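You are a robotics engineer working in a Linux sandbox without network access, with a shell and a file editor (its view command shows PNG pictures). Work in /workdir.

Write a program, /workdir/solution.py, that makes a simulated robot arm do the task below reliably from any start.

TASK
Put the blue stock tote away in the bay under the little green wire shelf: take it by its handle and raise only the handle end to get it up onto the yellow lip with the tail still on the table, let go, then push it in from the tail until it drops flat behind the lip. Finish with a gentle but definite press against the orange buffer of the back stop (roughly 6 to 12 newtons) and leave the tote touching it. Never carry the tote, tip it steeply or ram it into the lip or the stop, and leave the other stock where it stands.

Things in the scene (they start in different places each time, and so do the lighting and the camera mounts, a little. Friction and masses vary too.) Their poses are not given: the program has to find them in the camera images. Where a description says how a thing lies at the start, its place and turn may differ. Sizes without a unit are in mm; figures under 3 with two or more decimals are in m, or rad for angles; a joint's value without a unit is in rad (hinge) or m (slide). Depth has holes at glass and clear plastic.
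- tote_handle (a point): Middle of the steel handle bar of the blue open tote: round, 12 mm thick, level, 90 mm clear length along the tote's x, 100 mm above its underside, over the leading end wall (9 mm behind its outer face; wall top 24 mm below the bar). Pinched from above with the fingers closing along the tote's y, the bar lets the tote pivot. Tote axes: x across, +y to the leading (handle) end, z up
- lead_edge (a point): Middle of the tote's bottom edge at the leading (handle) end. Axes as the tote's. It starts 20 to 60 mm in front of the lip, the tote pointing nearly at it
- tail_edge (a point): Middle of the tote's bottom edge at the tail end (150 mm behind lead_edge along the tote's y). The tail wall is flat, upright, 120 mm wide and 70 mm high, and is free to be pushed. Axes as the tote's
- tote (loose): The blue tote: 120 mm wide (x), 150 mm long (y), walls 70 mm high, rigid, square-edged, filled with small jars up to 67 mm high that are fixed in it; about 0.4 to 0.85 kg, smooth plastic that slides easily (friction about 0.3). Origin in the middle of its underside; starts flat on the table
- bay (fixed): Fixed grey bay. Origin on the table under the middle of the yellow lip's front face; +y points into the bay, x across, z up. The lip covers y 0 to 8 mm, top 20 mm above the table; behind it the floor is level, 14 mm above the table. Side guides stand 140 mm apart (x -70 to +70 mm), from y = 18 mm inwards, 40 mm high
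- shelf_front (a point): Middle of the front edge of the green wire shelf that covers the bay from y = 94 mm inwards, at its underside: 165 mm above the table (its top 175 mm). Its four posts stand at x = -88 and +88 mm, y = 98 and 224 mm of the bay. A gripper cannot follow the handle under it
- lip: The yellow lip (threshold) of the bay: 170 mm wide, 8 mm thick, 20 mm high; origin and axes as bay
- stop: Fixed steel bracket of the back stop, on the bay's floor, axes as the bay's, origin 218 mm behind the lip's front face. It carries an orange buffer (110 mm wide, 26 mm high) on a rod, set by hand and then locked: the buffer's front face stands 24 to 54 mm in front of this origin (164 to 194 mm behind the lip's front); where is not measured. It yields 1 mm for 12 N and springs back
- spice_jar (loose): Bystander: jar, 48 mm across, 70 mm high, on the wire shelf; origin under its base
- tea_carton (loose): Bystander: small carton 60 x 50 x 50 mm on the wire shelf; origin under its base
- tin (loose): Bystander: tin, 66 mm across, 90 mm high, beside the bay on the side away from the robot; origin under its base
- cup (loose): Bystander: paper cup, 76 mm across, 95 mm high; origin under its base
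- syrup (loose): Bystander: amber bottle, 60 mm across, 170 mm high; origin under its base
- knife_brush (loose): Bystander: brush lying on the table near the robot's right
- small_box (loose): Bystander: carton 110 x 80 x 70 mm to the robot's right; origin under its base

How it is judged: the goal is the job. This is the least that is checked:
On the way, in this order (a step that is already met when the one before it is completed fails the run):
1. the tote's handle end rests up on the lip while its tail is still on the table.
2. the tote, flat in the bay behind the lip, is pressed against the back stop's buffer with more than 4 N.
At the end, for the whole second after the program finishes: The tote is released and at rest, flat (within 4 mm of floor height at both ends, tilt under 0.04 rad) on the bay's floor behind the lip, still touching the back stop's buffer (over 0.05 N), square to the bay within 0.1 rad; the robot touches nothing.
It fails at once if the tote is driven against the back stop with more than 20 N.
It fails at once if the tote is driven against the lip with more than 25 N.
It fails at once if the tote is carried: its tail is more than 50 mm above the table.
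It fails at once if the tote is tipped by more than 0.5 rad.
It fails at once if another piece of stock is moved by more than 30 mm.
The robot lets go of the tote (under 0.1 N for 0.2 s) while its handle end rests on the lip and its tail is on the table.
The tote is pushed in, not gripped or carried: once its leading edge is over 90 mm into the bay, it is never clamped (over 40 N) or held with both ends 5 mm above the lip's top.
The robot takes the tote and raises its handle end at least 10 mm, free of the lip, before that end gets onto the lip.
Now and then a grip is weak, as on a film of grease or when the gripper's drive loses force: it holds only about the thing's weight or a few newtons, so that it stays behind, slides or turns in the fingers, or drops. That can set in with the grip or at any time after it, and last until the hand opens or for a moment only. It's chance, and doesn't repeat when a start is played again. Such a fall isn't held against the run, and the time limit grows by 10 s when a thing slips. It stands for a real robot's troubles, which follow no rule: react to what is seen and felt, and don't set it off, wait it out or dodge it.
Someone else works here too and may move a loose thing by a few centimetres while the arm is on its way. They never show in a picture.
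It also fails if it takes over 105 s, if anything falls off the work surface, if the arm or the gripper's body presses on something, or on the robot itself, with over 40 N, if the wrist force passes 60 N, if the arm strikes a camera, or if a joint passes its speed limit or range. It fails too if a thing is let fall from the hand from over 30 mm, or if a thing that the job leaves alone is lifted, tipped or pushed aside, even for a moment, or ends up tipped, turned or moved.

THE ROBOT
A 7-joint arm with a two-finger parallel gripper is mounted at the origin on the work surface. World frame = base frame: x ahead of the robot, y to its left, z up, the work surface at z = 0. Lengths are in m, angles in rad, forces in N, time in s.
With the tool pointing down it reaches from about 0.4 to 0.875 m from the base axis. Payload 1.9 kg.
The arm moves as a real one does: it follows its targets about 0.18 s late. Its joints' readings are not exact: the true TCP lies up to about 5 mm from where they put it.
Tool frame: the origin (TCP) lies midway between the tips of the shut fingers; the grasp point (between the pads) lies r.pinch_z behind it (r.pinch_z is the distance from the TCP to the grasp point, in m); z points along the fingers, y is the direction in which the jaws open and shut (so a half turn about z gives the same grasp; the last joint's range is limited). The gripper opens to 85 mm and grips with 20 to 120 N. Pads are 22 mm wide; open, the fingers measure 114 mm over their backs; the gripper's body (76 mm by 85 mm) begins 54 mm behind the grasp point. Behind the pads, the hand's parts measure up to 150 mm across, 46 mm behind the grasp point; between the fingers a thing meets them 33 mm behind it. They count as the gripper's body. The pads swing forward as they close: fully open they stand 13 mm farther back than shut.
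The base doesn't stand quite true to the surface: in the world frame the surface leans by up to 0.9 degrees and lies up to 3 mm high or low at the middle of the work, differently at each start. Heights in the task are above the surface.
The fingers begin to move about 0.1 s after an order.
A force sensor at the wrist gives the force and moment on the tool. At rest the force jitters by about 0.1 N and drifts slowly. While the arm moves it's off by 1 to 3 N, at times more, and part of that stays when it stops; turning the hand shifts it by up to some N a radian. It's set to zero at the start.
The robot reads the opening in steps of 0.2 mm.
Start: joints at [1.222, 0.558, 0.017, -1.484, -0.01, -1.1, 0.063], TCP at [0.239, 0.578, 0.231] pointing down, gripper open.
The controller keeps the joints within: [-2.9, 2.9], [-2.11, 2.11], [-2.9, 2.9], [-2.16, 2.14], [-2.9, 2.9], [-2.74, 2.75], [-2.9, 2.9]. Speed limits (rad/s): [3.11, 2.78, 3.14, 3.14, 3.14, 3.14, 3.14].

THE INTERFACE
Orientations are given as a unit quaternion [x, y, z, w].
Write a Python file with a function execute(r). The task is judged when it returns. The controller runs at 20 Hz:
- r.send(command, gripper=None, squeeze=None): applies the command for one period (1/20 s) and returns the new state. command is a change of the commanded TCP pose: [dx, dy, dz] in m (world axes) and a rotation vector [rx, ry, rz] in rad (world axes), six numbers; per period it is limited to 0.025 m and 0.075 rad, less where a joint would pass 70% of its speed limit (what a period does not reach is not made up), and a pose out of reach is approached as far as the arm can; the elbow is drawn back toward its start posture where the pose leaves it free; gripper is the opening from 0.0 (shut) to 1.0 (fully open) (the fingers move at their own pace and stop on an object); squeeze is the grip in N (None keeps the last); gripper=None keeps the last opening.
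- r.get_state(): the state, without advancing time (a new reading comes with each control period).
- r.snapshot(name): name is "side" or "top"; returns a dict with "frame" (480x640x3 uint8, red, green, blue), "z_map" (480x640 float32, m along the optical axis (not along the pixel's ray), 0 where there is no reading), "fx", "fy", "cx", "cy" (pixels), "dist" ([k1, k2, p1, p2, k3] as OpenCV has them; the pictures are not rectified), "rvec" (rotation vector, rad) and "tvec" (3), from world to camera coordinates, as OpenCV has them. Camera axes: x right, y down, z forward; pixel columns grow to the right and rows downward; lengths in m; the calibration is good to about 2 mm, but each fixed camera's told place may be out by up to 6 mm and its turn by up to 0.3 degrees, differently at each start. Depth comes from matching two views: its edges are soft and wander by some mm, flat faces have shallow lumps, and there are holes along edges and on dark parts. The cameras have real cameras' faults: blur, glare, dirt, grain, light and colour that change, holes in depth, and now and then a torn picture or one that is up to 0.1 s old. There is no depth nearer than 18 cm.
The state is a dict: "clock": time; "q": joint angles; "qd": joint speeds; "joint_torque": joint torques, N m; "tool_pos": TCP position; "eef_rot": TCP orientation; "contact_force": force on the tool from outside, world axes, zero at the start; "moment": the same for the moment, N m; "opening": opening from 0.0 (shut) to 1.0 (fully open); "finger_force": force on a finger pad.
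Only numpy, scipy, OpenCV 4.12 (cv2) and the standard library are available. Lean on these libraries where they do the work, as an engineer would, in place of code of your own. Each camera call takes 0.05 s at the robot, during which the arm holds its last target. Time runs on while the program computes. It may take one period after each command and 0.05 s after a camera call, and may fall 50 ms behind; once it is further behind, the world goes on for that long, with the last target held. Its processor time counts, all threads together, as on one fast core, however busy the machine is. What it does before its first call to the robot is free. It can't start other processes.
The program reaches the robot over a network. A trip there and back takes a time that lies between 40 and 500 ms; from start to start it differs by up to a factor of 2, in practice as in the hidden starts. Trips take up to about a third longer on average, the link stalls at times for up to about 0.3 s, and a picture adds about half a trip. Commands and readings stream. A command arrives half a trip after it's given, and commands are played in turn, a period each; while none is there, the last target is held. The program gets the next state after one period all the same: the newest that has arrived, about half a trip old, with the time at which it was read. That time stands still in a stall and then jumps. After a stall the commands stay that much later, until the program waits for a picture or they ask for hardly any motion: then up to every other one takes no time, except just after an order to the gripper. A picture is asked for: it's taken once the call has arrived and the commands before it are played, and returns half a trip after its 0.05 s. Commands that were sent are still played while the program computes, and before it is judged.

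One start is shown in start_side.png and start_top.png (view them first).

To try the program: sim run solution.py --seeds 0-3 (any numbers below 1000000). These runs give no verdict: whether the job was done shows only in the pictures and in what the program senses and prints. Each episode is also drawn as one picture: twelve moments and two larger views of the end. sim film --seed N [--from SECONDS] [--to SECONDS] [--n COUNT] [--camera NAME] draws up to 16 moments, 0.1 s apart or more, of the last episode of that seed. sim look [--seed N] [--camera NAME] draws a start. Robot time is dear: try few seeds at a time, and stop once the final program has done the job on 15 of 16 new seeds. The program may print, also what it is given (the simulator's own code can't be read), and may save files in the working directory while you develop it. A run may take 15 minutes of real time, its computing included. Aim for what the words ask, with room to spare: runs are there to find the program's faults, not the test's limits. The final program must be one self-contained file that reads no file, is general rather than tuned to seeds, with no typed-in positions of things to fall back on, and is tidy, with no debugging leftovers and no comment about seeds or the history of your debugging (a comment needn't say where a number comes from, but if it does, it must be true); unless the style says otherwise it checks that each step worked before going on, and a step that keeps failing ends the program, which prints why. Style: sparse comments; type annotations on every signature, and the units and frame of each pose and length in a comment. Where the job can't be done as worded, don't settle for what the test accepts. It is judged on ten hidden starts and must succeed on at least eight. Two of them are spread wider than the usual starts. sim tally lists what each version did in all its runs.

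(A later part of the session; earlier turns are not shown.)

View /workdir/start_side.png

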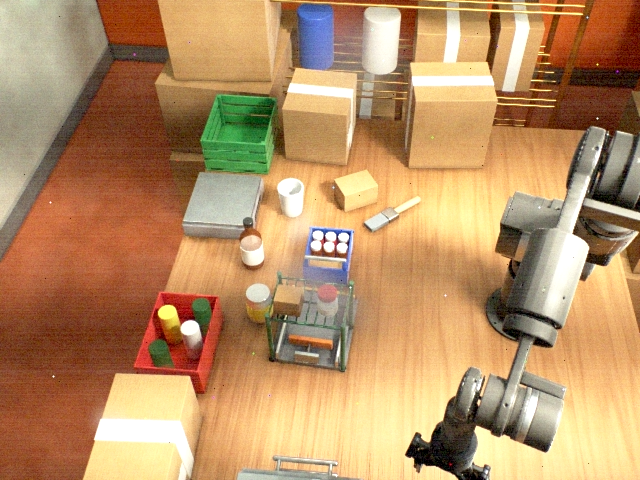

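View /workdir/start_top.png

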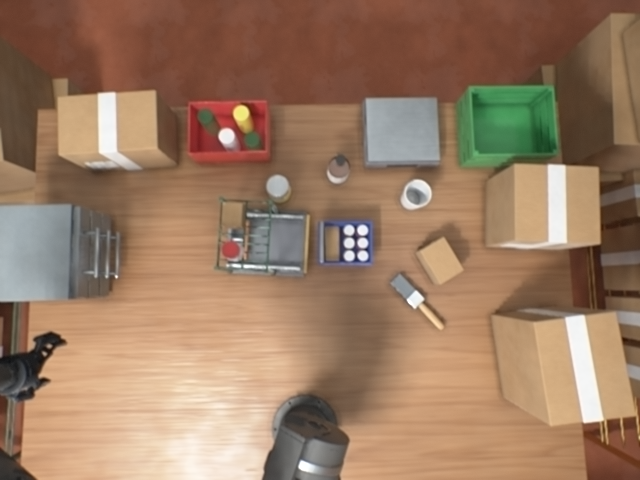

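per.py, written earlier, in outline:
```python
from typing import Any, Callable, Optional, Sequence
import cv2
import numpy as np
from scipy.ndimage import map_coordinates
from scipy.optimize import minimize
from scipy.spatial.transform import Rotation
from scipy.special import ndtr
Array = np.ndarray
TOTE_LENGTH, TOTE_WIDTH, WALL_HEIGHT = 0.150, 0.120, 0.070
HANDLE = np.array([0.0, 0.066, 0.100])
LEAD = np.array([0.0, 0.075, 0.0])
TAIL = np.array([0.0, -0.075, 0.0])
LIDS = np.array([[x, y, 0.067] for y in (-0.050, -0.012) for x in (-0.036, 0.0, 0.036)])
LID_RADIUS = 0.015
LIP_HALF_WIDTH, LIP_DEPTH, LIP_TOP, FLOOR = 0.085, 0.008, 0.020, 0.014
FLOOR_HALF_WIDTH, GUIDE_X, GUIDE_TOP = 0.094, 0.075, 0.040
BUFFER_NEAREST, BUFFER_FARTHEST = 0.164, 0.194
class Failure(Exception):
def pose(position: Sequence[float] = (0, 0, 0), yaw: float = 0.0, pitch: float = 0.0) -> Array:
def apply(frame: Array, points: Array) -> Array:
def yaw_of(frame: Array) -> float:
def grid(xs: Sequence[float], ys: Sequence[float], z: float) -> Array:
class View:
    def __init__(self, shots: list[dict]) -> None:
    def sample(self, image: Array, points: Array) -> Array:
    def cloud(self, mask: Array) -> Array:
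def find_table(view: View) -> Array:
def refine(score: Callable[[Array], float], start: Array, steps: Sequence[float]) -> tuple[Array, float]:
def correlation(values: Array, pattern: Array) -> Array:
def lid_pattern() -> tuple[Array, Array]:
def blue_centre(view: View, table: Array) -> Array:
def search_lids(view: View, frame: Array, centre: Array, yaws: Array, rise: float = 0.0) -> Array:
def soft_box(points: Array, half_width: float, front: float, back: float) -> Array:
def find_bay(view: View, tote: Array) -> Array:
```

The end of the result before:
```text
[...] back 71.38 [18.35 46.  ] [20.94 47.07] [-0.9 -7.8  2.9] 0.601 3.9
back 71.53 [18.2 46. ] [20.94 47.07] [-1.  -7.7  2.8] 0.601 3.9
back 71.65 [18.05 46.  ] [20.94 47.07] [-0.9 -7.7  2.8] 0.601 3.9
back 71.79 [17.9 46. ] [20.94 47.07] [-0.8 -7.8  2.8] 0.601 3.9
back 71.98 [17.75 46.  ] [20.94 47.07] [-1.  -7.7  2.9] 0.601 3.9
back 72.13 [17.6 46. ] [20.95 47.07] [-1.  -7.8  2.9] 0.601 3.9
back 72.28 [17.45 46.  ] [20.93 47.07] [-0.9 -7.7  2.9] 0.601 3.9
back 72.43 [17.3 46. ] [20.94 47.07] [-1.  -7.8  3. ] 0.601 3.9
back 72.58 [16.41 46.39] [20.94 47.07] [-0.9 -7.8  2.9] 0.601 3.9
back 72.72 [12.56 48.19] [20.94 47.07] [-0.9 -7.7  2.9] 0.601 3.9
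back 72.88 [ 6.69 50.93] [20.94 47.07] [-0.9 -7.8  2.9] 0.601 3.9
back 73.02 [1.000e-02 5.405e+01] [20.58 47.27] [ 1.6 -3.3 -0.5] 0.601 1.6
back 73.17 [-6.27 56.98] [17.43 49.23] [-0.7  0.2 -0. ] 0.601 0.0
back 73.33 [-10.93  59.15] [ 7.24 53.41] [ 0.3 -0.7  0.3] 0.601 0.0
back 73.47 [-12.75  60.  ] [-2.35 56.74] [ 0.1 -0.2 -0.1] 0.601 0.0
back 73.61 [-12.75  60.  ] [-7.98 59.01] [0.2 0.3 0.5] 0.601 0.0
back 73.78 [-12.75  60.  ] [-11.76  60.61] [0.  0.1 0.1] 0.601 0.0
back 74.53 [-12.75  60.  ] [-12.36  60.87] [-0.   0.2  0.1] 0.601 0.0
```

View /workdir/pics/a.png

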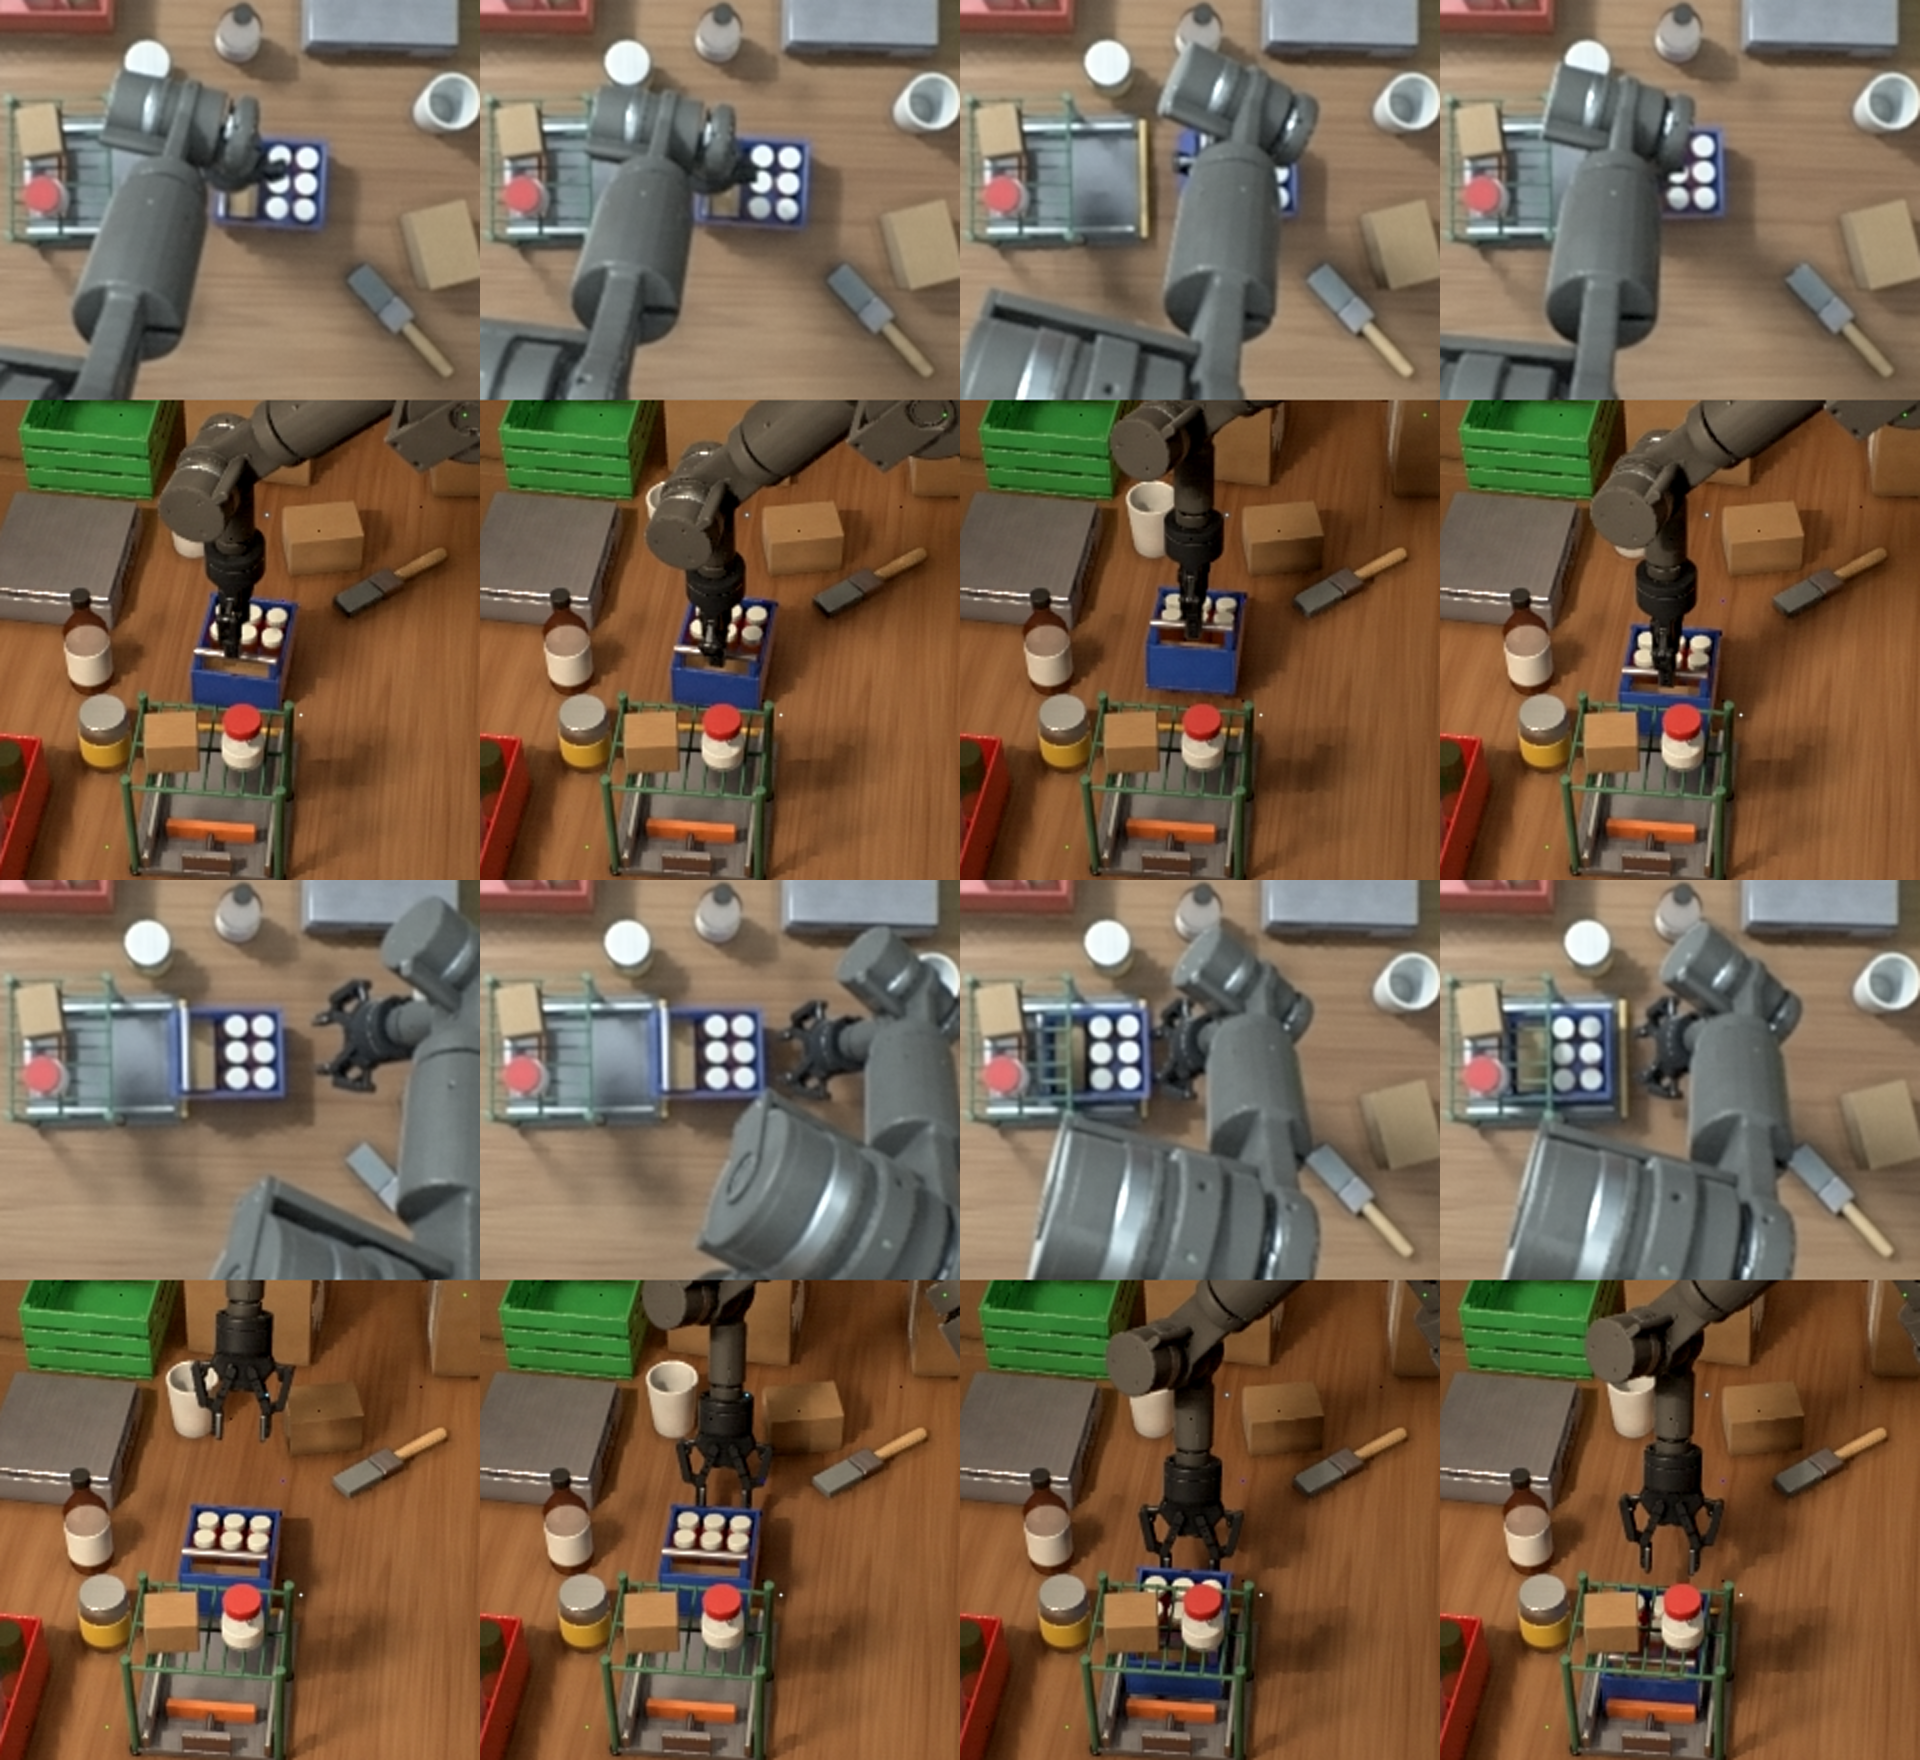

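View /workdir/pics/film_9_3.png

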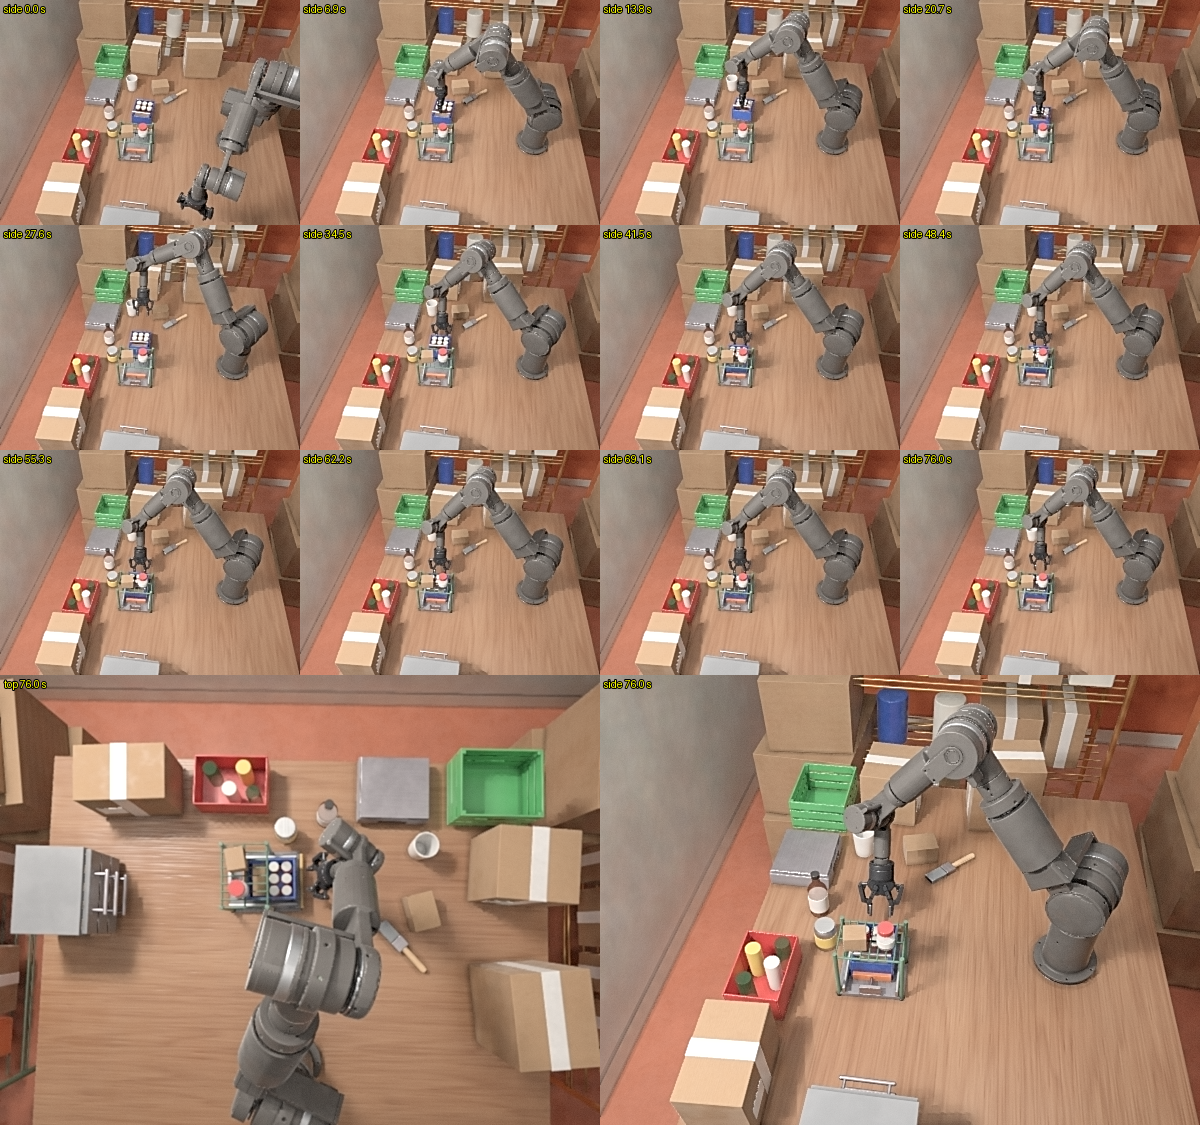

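```bash
cd /workdir; cat > v6.py <<'E'
import pickle,numpy as np
from per import *
np.set_printoptions(suppress=True,linewidth=200)
LOG,IM,bay=pickle.load(open('data/exp.pkl','rb'));B=np.linalg.inv(bay)
for tags,k in((('hold','back'),4),(('lower',),2),(('close',),2),(('align',),3)):
  L=[l for l in LOG if l[0] in tags];q0=L[0][2]['q']
  for t,g,s in L[::k]: print(t,round(s['clock'],2),(apply(B,g)*1e3).round(1),(apply(B,s['tool_pos'])*1e3).round(1),((s['q']-q0)*1e3).round(1),s['joint_torque'].round(1),(s['moment']@bay[:3,:3]).round(2))
E
python3 v6.py; sim film --seed 3 --from 33.5 --to 36.5 --n 12
```

```text
hold 67.03 [ 0.  21.3 46. ] [ 0.2 20.8 47.1] [0. 0. 0. 0. 0. 0. 0.] [ 17.6 -73.2   2.2  -5.4   5.    1.2   0.6] [-1.21  0.02 -0.05]
hold 67.22 [ 0.  21.3 46. ] [ 0.3 20.9 47.1] [ 0.2 -0.  -0.  -0.  -0.   0.3  0.4] [ 17.9 -73.5   2.2  -5.8   5.1   1.1   0.5] [-1.23  0.14  0.04]
hold 67.43 [ 0.  21.3 46. ] [ 0.3 20.9 47.1] [ 0.3 -0.  -0.  -0.  -0.   0.3  0.4] [ 18.1 -73.6   2.1  -5.9   5.1   1.1   0.6] [-1.28  0.15  0.02]
hold 67.46 [ 0.  21.3 46. ] [ 0.3 20.9 47.1] [ 0.3 -0.  -0.  -0.  -0.   0.3  0.4] [ 18.1 -73.6   2.1  -5.8   5.1   1.1   0.6] [-1.26  0.14  0.03]
hold 67.82 [ 0.  21.3 46. ] [ 0.3 20.9 47.1] [ 0.3 -0.  -0.  -0.  -0.   0.3  0.4] [ 18.2 -73.6   2.   -5.8   5.1   1.1   0.6] [-1.29  0.14  0.02]
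hold 68.03 [ 0.  21.3 46. ] [ 0.3 20.9 47.1] [ 0.3 -0.  -0.  -0.  -0.   0.3  0.4] [ 18.2 -73.5   1.9  -5.8   5.2   1.1   0.5] [-1.29  0.14  0.03]
hold 68.22 [ 0.  21.3 46. ] [ 0.3 20.9 47.1] [ 0.3 -0.  -0.  -0.  -0.   0.3  0.4] [ 18.3 -73.5   1.8  -5.8   5.2   1.1   0.5] [-1.31  0.15  0.03]
hold 68.39 [ 0.  21.3 46. ] [ 0.3 20.9 47.1] [ 0.3 -0.  -0.  -0.  -0.   0.3  0.4] [ 18.3 -73.5   1.8  -5.8   5.2   1.1   0.5] [-1.32  0.14  0.04]
back 68.63 [-0.  21.1 46. ] [ 0.3 20.9 47.1] [ 0.3 -0.  -0.  -0.  -0.   0.3  0.4] [ 18.3 -73.5   1.7  -5.8   5.2   1.1   0.5] [-1.31  0.11  0.01]
back 68.8 [ 0.  20.9 46. ] [ 0.3 20.9 47.1] [ 0.3 -0.  -0.  -0.  -0.   0.3  0.5] [ 18.  -73.4   1.6  -5.7   5.2   1.1   0.5] [-1.33  0.12  0.  ]
back 69.02 [ 0.  20.7 46. ] [ 0.3 20.9 47.1] [ 0.3 -0.  -0.  -0.  -0.   0.3  0.4] [ 17.  -72.9   1.5  -5.3   5.1   1.    0.5] [-1.33  0.13  0.01]
back 69.23 [ 0.  20.5 46. ] [ 0.3 20.9 47.1] [ 0.3 -0.  -0.  -0.  -0.   0.3  0.5] [ 16.  -72.5   1.4  -4.9   5.1   0.8   0.4] [-1.33  0.13  0.02]
back 69.42 [ 0.  20.3 46. ] [ 0.3 20.9 47.1] [ 0.3 -0.  -0.   0.  -0.   0.3  0.5] [ 15.1 -72.1   1.3  -4.6   5.    0.7   0.3] [-1.32  0.12  0.02]
back 69.63 [ 0.  20.1 46. ] [ 0.3 20.9 47.1] [ 0.3 -0.  -0.  -0.  -0.   0.3  0.4] [ 14.1 -71.7   1.2  -4.2   4.9   0.6   0.2] [-1.33  0.13  0.01]
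back 69.81 [ 0.  19.9 46. ] [ 0.3 20.9 47.1] [ 0.3 -0.  -0.  -0.  -0.   0.3  0.4] [ 13.3 -71.3   1.1  -3.8   4.8   0.5   0.2] [-1.32  0.12  0.02]
back 70.03 [ 0.  19.7 46. ] [ 0.3 20.9 47.1] [ 0.3 -0.  -0.  -0.  -0.   0.3  0.4] [ 12.2 -70.8   1.   -3.4   4.7   0.3   0.1] [-1.32  0.12  0.02]
back 70.23 [-0.  19.5 46. ] [ 0.3 20.9 47.1] [ 0.3 -0.  -0.  -0.  -0.   0.3  0.4] [ 11.2 -70.4   0.9  -3.    4.6   0.2   0.1] [-1.34  0.12  0.01]
back 70.43 [ 0.  19.3 46. ] [ 0.3 20.9 47.1] [ 0.3 -0.  -0.  -0.  -0.   0.3  0.5] [ 10.2 -70.    0.8  -2.7   4.5   0.   -0. ] [-1.33  0.12  0.02]
back 70.62 [ 0.  19.1 46. ] [ 0.3 20.9 47.1] [ 0.3 -0.  -0.  -0.  -0.   0.3  0.4] [  9.3 -69.6   0.7  -2.3   4.5  -0.1  -0.1] [-1.33  0.12  0.02]
back 70.83 [-0.  18.9 46. ] [ 0.3 20.9 47.1] [ 0.3 -0.  -0.  -0.  -0.   0.3  0.4] [  8.3 -69.2   0.6  -1.9   4.4  -0.2  -0.1] [-1.32  0.13  0.01]
back 71.02 [ 0.  18.7 46. ] [ 0.3 20.9 47.1] [ 0.3 -0.  -0.  -0.  -0.   0.3  0.4] [  7.3 -68.8   0.6  -1.6   4.3  -0.3  -0.2] [-1.32  0.12  0.01]
back 71.22 [-0.  18.5 46. ] [ 0.3 20.9 47.1] [ 0.3 -0.  -0.  -0.  -0.   0.3  0.4] [  6.4 -68.4   0.5  -1.2   4.2  -0.5  -0.3] [-1.33  0.12  0.03]
back 71.42 [ 0.  18.3 46. ] [ 0.3 20.9 47.1] [ 0.3 -0.  -0.  -0.  -0.   0.3  0.5] [  5.3 -68.    0.5  -0.8   4.1  -0.6  -0.3] [-1.33  0.12  0.02]
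back 71.61 [ 0.  18.1 46. ] [ 0.3 20.9 47.1] [ 0.3 -0.  -0.  -0.  -0.   0.3  0.4] [  4.4 -67.6   0.4  -0.5   4.   -0.7  -0.4] [-1.33  0.12  0.01]
back 71.79 [ 0.  17.9 46. ] [ 0.3 20.9 47.1] [ 0.3 -0.  -0.  -0.  -0.   0.3  0.4] [  3.5 -67.2   0.4  -0.2   3.9  -0.9  -0.4] [-1.32  0.13  0.02]
back 72.03 [ 0.  17.7 46. ] [ 0.3 20.9 47.1] [ 0.3 -0.  -0.  -0.  -0.   0.3  0.5] [  2.5 -66.8   0.3   0.2   3.8  -1.   -0.5] [-1.32  0.12  0.03]
back 72.22 [-0.  17.5 46. ] [ 0.3 20.9 47.1] [ 0.3 -0.  -0.  -0.  -0.   0.3  0.4] [  1.4 -66.4   0.3   0.5   3.7  -1.1  -0.5] [-1.34  0.12  0.02]
back 72.43 [ 0.  17.3 46. ] [ 0.3 20.9 47.1] [ 0.3 -0.  -0.  -0.  -0.   0.3  0.5] [  0.2 -65.9   0.2   1.    3.6  -1.3  -0.6] [-1.32  0.12  0.02]
back 72.62 [ 0.  15.4 46.9] [ 0.3 20.9 47.1] [ 0.3 -0.  -0.  -0.  -0.   0.3  0.4] [ -0.7 -65.5   0.2   1.4   3.5  -1.4  -0.7] [-1.32  0.13  0.02]
back 72.83 [-0.   8.8 49.9] [ 0.3 20.9 47.1] [ 0.3 -0.  -0.   0.  -0.   0.3  0.1] [ -5.  -66.9  -0.2   2.7   3.2  -1.9  -0.6] [-1.34  0.12  0.  ]
back 73.02 [-0.  0. 54.] [-0.5 20.6 47.3] [-1.2  0.   0.1 -0.   0.1 -2.4 -1.7] [-15.4 -77.8  -2.8  11.6   1.4  -3.8  -0.7] [-0.87 -0.23 -0.22]
back 73.22 [-0.  -8.1 57.8] [-2.4 14.7 50.7] [-14.5  -1.9   0.1   5.4  -1.  -21.5  -8.4] [-16.1 -79.6 -12.9  24.3  -4.4  -2.6  -0.6] [-0.29  0.01 -0.  ]
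back 73.42 [  0.  -12.5  59.9] [-0.4  0.9 55.5] [-30.5  -5.8  -4.2  18.6 -11.3 -38.  -13.8] [-13.7 -77.3 -10.1  23.6  -4.   -2.6  -0.6] [-0.31 -0.   -0.  ]
back 73.61 [ -0.  -12.7  60. ] [ 0. -8. 59.] [-41.9  -8.2  -6.6  27.5 -17.7 -51.7 -18.1] [-13.2 -77.5 -10.4  23.5  -4.   -2.6  -0.6] [-0.31  0.   -0.  ]
back 73.82 [ -0.  -12.7  60. ] [  0.2 -12.   60.7] [-47.1  -9.3  -7.6  31.8 -20.9 -58.5 -20.1] [-13.1 -77.4 -10.4  23.4  -4.   -2.5  -0.6] [-0.29  0.    0.  ]
lower 19.53 [ -0.   -0.4 113.1] [  0.2  -0.1 114.1] [0. 0. 0. 0. 0. 0. 0.] [ 13.9 -74.3 -12.   -0.3   4.1   1.7   0.5] [-0.38  0.    0.  ]
lower 19.63 [  0.   -0.3 113. ] [  0.1  -0.1 114.1] [ 0.2 -0.  -0.3  0.   0.2 -0.   0. ] [ 13.9 -73.7 -12.1   0.    4.1   1.6   0.4] [-0.38 -0.02  0.  ]
lower 19.73 [  0.   -0.1 112.8] [  0.1  -0.1 114.1] [ 0.4 -0.  -0.6 -0.   0.4  0.  -0. ] [ 13.9 -73.  -12.1   0.4   4.1   1.5   0.2] [-0.38 -0.    0.  ]
lower 19.8 [  0.    0.1 112.6] [  0.1  -0.1 114.1] [ 0.7 -0.  -0.8  0.   0.6 -0.  -0. ] [ 14.1 -72.4 -12.1   0.7   4.1   1.5   0.1] [-0.36 -0.    0.01]
lower 19.93 [  0.    0.4 112.3] [  0.    0.  114.1] [ 1.6 -0.  -1.6 -0.   0.6 -0.  -0. ] [ 14.7 -70.7 -12.2   0.8   3.9   1.8   0.2] [-0.37 -0.01  0.01]
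lower 20.02 [  0.    0.8 111.9] [  0.    0.2 114.1] [ 2.8 -0.  -2.4 -0.   0.6  0.2  0. ] [ 14.8 -69.2 -12.2   0.4   3.3   2.    0.5] [-0.33  0.07 -0.  ]
lower 20.13 [  0.    1.2 111.5] [  0.6   0.7 114.1] [ 5.4  0.  -3.9 -0.   0.6  2.2  2.2] [ 14.9 -66.5 -12.3  -1.    1.9   1.8   0.5] [-0.36  0.06 -0.01]
lower 20.23 [  0.    1.6 111. ] [  1.    1.3 114.1] [ 8.4  0.  -5.6 -0.   0.6  3.8  4.7] [ 14.9 -63.5 -12.3  -3.   -0.1   1.8   0.5] [-0.36  0.09 -0.01]
lower 20.33 [  0.    2.  110.5] [  1.    2.1 113.8] [12.   0.  -7.6 -1.   0.6  6.   7.7] [ 14.7 -59.7 -12.5  -1.1  -2.9   1.7   0.6] [-0.33  0.01  0.  ]
lower 20.44 [  0.    2.5 110. ] [  0.6   2.9 113.4] [16.5 -0.  -9.9 -2.7 -1.   8.4 11.5] [ 14.2 -54.6 -13.   -1.   -4.8   1.8   0.6] [-0.01 -0.03  0.02]
lower 20.53 [  0.    2.9 109.5] [  0.6   2.9 113.1] [ 20.7  -0.  -11.9  -3.4  -5.5  10.6  15.2] [ 13.9 -49.4 -13.5  -1.2  -4.8   1.9   0.6] [-0.03  0.04  0.  ]
lower 20.63 [  0.    3.4 109. ] [  0.6   2.9 112.8] [ 25.4  -0.  -14.6  -4.3  -9.6  13.3  19.4] [ 14.  -42.7 -13.3  -1.   -4.8   1.9   0.6] [-0.04  0.05 -0.01]
lower 20.73 [  0.    3.8 108.5] [  0.6   3.  112.6] [ 30.2  -0.  -17.4  -5.3 -13.4  16.2  23.8] [ 14.  -35.  -13.2  -1.   -4.8   2.    0.6] [-0.02  0.07 -0.01]
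lower 20.83 [  0.    4.2 108.1] [  0.7   3.2 112.3] [ 35.2  -0.  -20.2  -6.3 -17.   19.   28.3] [ 14.  -26.2 -13.2  -0.8  -4.8   2.    0.5] [-0.04  0.11 -0.02]
lower 20.93 [  0.    4.6 107.7] [  0.7   3.5 111.6] [ 39.8   0.8 -22.7  -7.2 -20.   21.7  32.4] [ 13.8 -28.8 -13.3  -1.1  -4.8   2.    0.5] [ 0.01  0.07 -0.01]
lower 21.03 [  0.    4.9 107.3] [  0.5   4.  110.4] [ 45.1   2.5 -25.6  -8.2 -23.5  24.8  37.1] [ 13.7 -31.6 -13.5  -1.2  -4.8   1.9   0.6] [-0.    0.03  0.  ]
lower 21.13 [  0.    5.2 106.9] [  0.4   4.4 109.5] [ 49.8   3.7 -28.2  -9.  -26.4  27.5  41.4] [ 13.6 -31.7 -13.5  -1.3  -4.8   1.9   0.6] [0.   0.02 0.01]
lower 21.24 [  0.    5.4 106.7] [  0.3   4.8 108.9] [ 54.6   4.5 -30.8 -10.  -29.4  30.1  45.8] [ 13.4 -31.  -13.5  -1.4  -4.8   1.9   0.6] [0.02 0.   0.  ]
lower 21.33 [  0.    5.6 106.5] [  0.3   5.1 108.5] [ 58.3   4.9 -32.8 -10.7 -31.7  32.2  49.2] [ 13.2 -30.7 -13.5  -1.4  -4.8   1.9   0.6] [0.01 0.   0.  ]
lower 21.43 [  0.    5.6 106.4] [  0.2   5.4 108.1] [ 61.8   5.4 -34.7 -11.4 -33.8  34.1  52.4] [ 13.1 -30.7 -13.5  -1.4  -4.8   1.9   0.6] [ 0.01 -0.01  0.01]
lower 21.53 [  0.    5.7 106.4] [  0.2   5.6 107.8] [ 64.7   5.7 -36.3 -11.9 -35.6  35.7  55.1] [ 12.9 -30.8 -13.4  -1.4  -4.8   1.9   0.6] [ 0.02 -0.    0.01]
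lower 21.62 [  0.    5.7 106.4] [  0.2   5.8 107.6] [ 66.7   6.  -37.4 -12.3 -36.9  36.8  57. ] [ 12.7 -30.9 -13.4  -1.4  -4.8   1.9   0.6] [ 0.03 -0.01 -0.  ]
lower 21.74 [  0.    5.7 106.4] [  0.2   5.9 107.4] [ 68.3   6.2 -38.3 -12.6 -37.9  37.7  58.5] [ 12.6 -30.9 -13.3  -1.4  -4.8   1.9   0.6] [0.02 0.   0.01]
lower 21.83 [  0.    5.7 106.4] [  0.2   6.  107.3] [ 68.8   6.2 -38.6 -12.7 -38.2  38.   59. ] [ 12.8 -30.8 -13.4  -1.4  -4.8   1.9   0.6] [ 0.03 -0.01  0.01]
lower 21.94 [  0.    5.7 106.4] [  0.2   5.9 107.3] [ 68.9   6.2 -38.7 -12.8 -38.4  38.1  59.2] [ 13.1 -30.8 -13.4  -1.4  -4.8   1.9   0.6] [ 0.01 -0.01  0.  ]
lower 22.64 [  0.    5.7 106.4] [  0.2   5.9 107.3] [ 68.9   6.2 -38.7 -12.8 -38.4  38.1  59.3] [ 13.  -30.8 -13.2  -1.4  -4.8   1.9   0.6] [ 0.02 -0.01 -0.  ]
close 9.73 [ -7.1 -50.9  85. ] [ -7.  -50.6  85.6] [0. 0. 0. 0. 0. 0. 0.] [-14.  -39.3   6.5  -3.1  -4.8   2.    0.6] [-0.02 -0.   -0.01]
close 9.84 [ -7.1 -50.9  85. ] [ -7.1 -50.6  85.3] [-1.3 -0.   1.9 -0.6 -1.9  0.3  1.6] [-14.  -44.5   6.5  -3.1  -4.8   2.    0.6] [-0.01 -0.   -0.  ]
close 9.95 [ -7.1 -50.9  85. ] [ -7.3 -50.6  85. ] [-2.5 -0.   3.8 -1.2 -3.6  0.6  3.2] [-14.  -50.7   6.5  -3.1  -4.8   2.    0.6] [-0.03  0.01  0.01]
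close 10.03 [ -7.1 -50.9  85. ] [ -7.3 -50.6  84.8] [-3.5  0.   5.2 -1.6 -5.   0.8  4.3] [-14.  -56.2   6.5  -3.1  -4.8   2.    0.6] [-0.02 -0.01  0.  ]
close 10.14 [ -7.1 -50.9  85. ] [ -7.4 -50.6  84.6] [-4.6 -0.   6.9 -2.1 -6.6  1.   5.8] [-14.  -64.3   6.6  -3.1  -4.8   2.    0.6] [-0.02  0.    0.01]
close 10.25 [ -7.1 -50.9  85. ] [ -7.5 -50.6  84.4] [-5.7  0.   8.6 -2.6 -8.3  1.2  7.2] [-14.  -73.3   6.6  -3.1  -4.8   2.    0.6] [-0.02  0.    0.  ]
close 10.33 [ -7.1 -50.9  85. ] [ -7.5 -50.3  84.3] [-6.4 -0.3 10.1 -2.9 -9.4  1.2  8.4] [-14.2 -75.5   6.4  -3.5  -4.8   2.1   0.5] [ 0.41  0.09 -0.05]
close 10.45 [ -7.1 -50.9  85. ] [ -7.8 -50.4  84.6] [ -7.7  -1.4  11.6  -3.9 -11.    1.3   9.6] [-13.9 -77.1   6.2  -1.9  -4.9   2.3   0.6] [-0.03 -0.02 -0.  ]
close 10.55 [ -7.1 -50.9  85. ] [ -7.6 -50.7  85. ] [ -8.8  -2.5  12.8  -4.4 -12.4   1.7  10.8] [-13.5 -76.6   6.6  -1.7  -4.9   2.    0.5] [-0.03  0.04 -0.02]
close 10.65 [ -7.1 -50.9  85. ] [ -7.2 -50.7  85.4] [ -9.7  -3.5  14.1  -4.6 -13.7   2.2  12. ] [-13.5 -76.2   6.5  -1.8  -4.9   2.    0.5] [-0.06  0.07 -0.04]
close 10.73 [ -7.1 -50.9  85. ] [ -7.1 -50.7  85.6] [-10.4  -4.1  15.2  -4.9 -14.7   2.2  12.9] [-13.6 -76.4   6.5  -1.8  -4.9   2.1   0.5] [-0.04  0.07 -0.05]
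close 10.84 [ -7.1 -50.9  85. ] [ -7.1 -50.6  85.8] [-11.2  -4.7  16.6  -5.2 -16.    2.2  14. ] [-13.6 -76.6   6.5  -1.7  -4.9   2.2   0.5] [-0.05  0.07 -0.04]
close 10.95 [ -7.1 -50.9  85. ] [ -7.1 -50.6  85.8] [-12.1  -5.1  17.9  -5.5 -17.3   2.2  15.1] [-13.6 -76.7   6.5  -1.7  -4.9   2.4   0.5] [-0.04  0.06 -0.04]
close 11.05 [ -7.1 -50.9  85. ] [ -7.1 -50.6  85.9] [-12.8  -5.4  19.1  -5.8 -18.4   2.2  16.1] [-13.6 -76.7   6.5  -1.8  -4.9   2.5   0.5] [-0.05  0.07 -0.05]
close 11.08 [ -7.1 -50.9  85. ] [ -7.  -50.6  85.9] [-13.1  -5.5  19.5  -6.  -18.7   2.7  16.5] [-13.6 -76.7   6.5  -1.6  -5.    2.1   0.5] [ 0.03  0.1  -0.07]
close 11.82 [ -7.1 -50.9  85. ] [ -6.9 -50.6  85.9] [-16.3  -6.8  24.3  -7.3 -23.4   3.4  20.4] [-13.6 -76.5   6.3  -1.7  -5.    2.1   0.5] [ 0.02  0.07 -0.05]
align 13.4 [ -8.7 -72.2 113.1] [ -8.5 -69.6 111. ] [0. 0. 0. 0. 0. 0. 0.] [-12.6 -75.4   8.6  27.    4.1  -2.2  -0.6] [-0.3   0.13 -0.04]
align 13.56 [ -8.3 -72.2 113.1] [ -8.6 -71.4 113.1] [-19.3  -0.8  10.1   5.4  11.8 -12.9 -17.6] [-10.5 -75.8   8.2  26.7   4.1  -2.2  -0.6] [-0.33  0.12 -0.04]
align 13.71 [ -7.6 -72.1 113.1] [ -8.5 -72.  113.8] [-25.9  -1.   13.5   7.6  16.  -17.7 -24.2] [-11.8 -75.5   8.5  27.    4.1  -2.2  -0.6] [-0.36  0.13 -0.02]
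align 13.85 [ -6.5 -72.  113.1] [ -8.2 -71.7 114.2] [-26.5  -1.   14.5   8.9  16.4 -19.7 -27. ] [-13.7 -70.7   8.8  27.3   3.8  -2.2  -0.6] [-0.34  0.15 -0.04]
align 14.0 [ -5.3 -72.  113.1] [ -7.2 -71.2 114.9] [-26.8  -1.   16.   11.3  16.4 -22.1 -30.7] [-14.  -59.3   8.8  27.5   1.9  -2.2  -0.6] [-0.3   0.16 -0.02]
align 14.16 [ -3.9 -71.9 113.1] [ -5.7 -70.6 115.9] [-27.5  -1.   18.2  15.1  16.4 -25.5 -36.2] [-13.9 -39.2   8.8  27.6  -2.   -2.2  -0.6] [-0.27  0.15 -0.04]
align 14.3 [ -2.7 -71.9 113.1] [ -4.3 -70.3 116.6] [-28.1  -0.3  20.6  19.2  14.4 -29.4 -42. ] [-14.6 -26.5   8.3  27.5  -4.8  -2.   -0.7] [-0.08  0.19 -0.06]
align 14.46 [ -1.5 -71.8 113.1] [ -3.5 -70.9 115.2] [-28.8   4.5  23.4  24.2   7.1 -33.8 -49.3] [-14.3 -32.9   8.4  27.5  -4.7  -2.   -0.7] [-0.13  0.16 -0.04]
align 14.61 [ -0.6 -71.8 113.1] [ -2.7 -71.3 114.3] [-29.4   8.3  25.8  28.9   2.  -38.  -56.1] [-14.  -33.4   8.6  27.5  -4.5  -2.   -0.7] [-0.22  0.19 -0.06]
align 14.77 [ -0.1 -71.8 113.1] [ -1.5 -71.5 114.1] [-29.9  10.8  28.   33.5  -2.2 -42.1 -62.9] [-13.8 -32.8   8.7  27.4  -4.5  -2.1  -0.7] [-0.25  0.17 -0.05]
align 14.91 [  0.  -71.8 113.1] [ -0.7 -71.5 114.1] [-30.1  12.5  29.6  36.9  -4.9 -45.1 -67.9] [-13.8 -33.1   8.6  27.3  -4.5  -2.1  -0.7] [-0.27  0.17 -0.07]
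align 14.93 [  0.  -71.8 113.1] [ -0.5 -71.5 114.1] [-30.1  12.8  29.8  37.5  -5.2 -45.6 -68.7] [-13.8 -33.2   8.5  27.3  -4.5  -2.1  -0.7] [-0.27  0.17 -0.05]
align 15.2 [  0.  -71.8 113.1] [  0.1 -71.6 114.1] [-30.1  14.3  30.5  40.4  -6.9 -48.3 -73.3] [-11.7 -33.3   7.9  27.2  -4.5  -2.1  -0.6] [-0.25  0.18 -0.05]
align 15.34 [  0.  -71.8 113.1] [  0.2 -71.7 114.1] [-30.1  14.4  30.5  40.7  -6.9 -48.5 -73.8] [ -9.9 -32.8   6.8  27.4  -4.4  -2.1  -0.7] [-0.27  0.16 -0.05]
picture: /workdir/pics/part_0_3.png
```

View /workdir/pics/part_0_3.png

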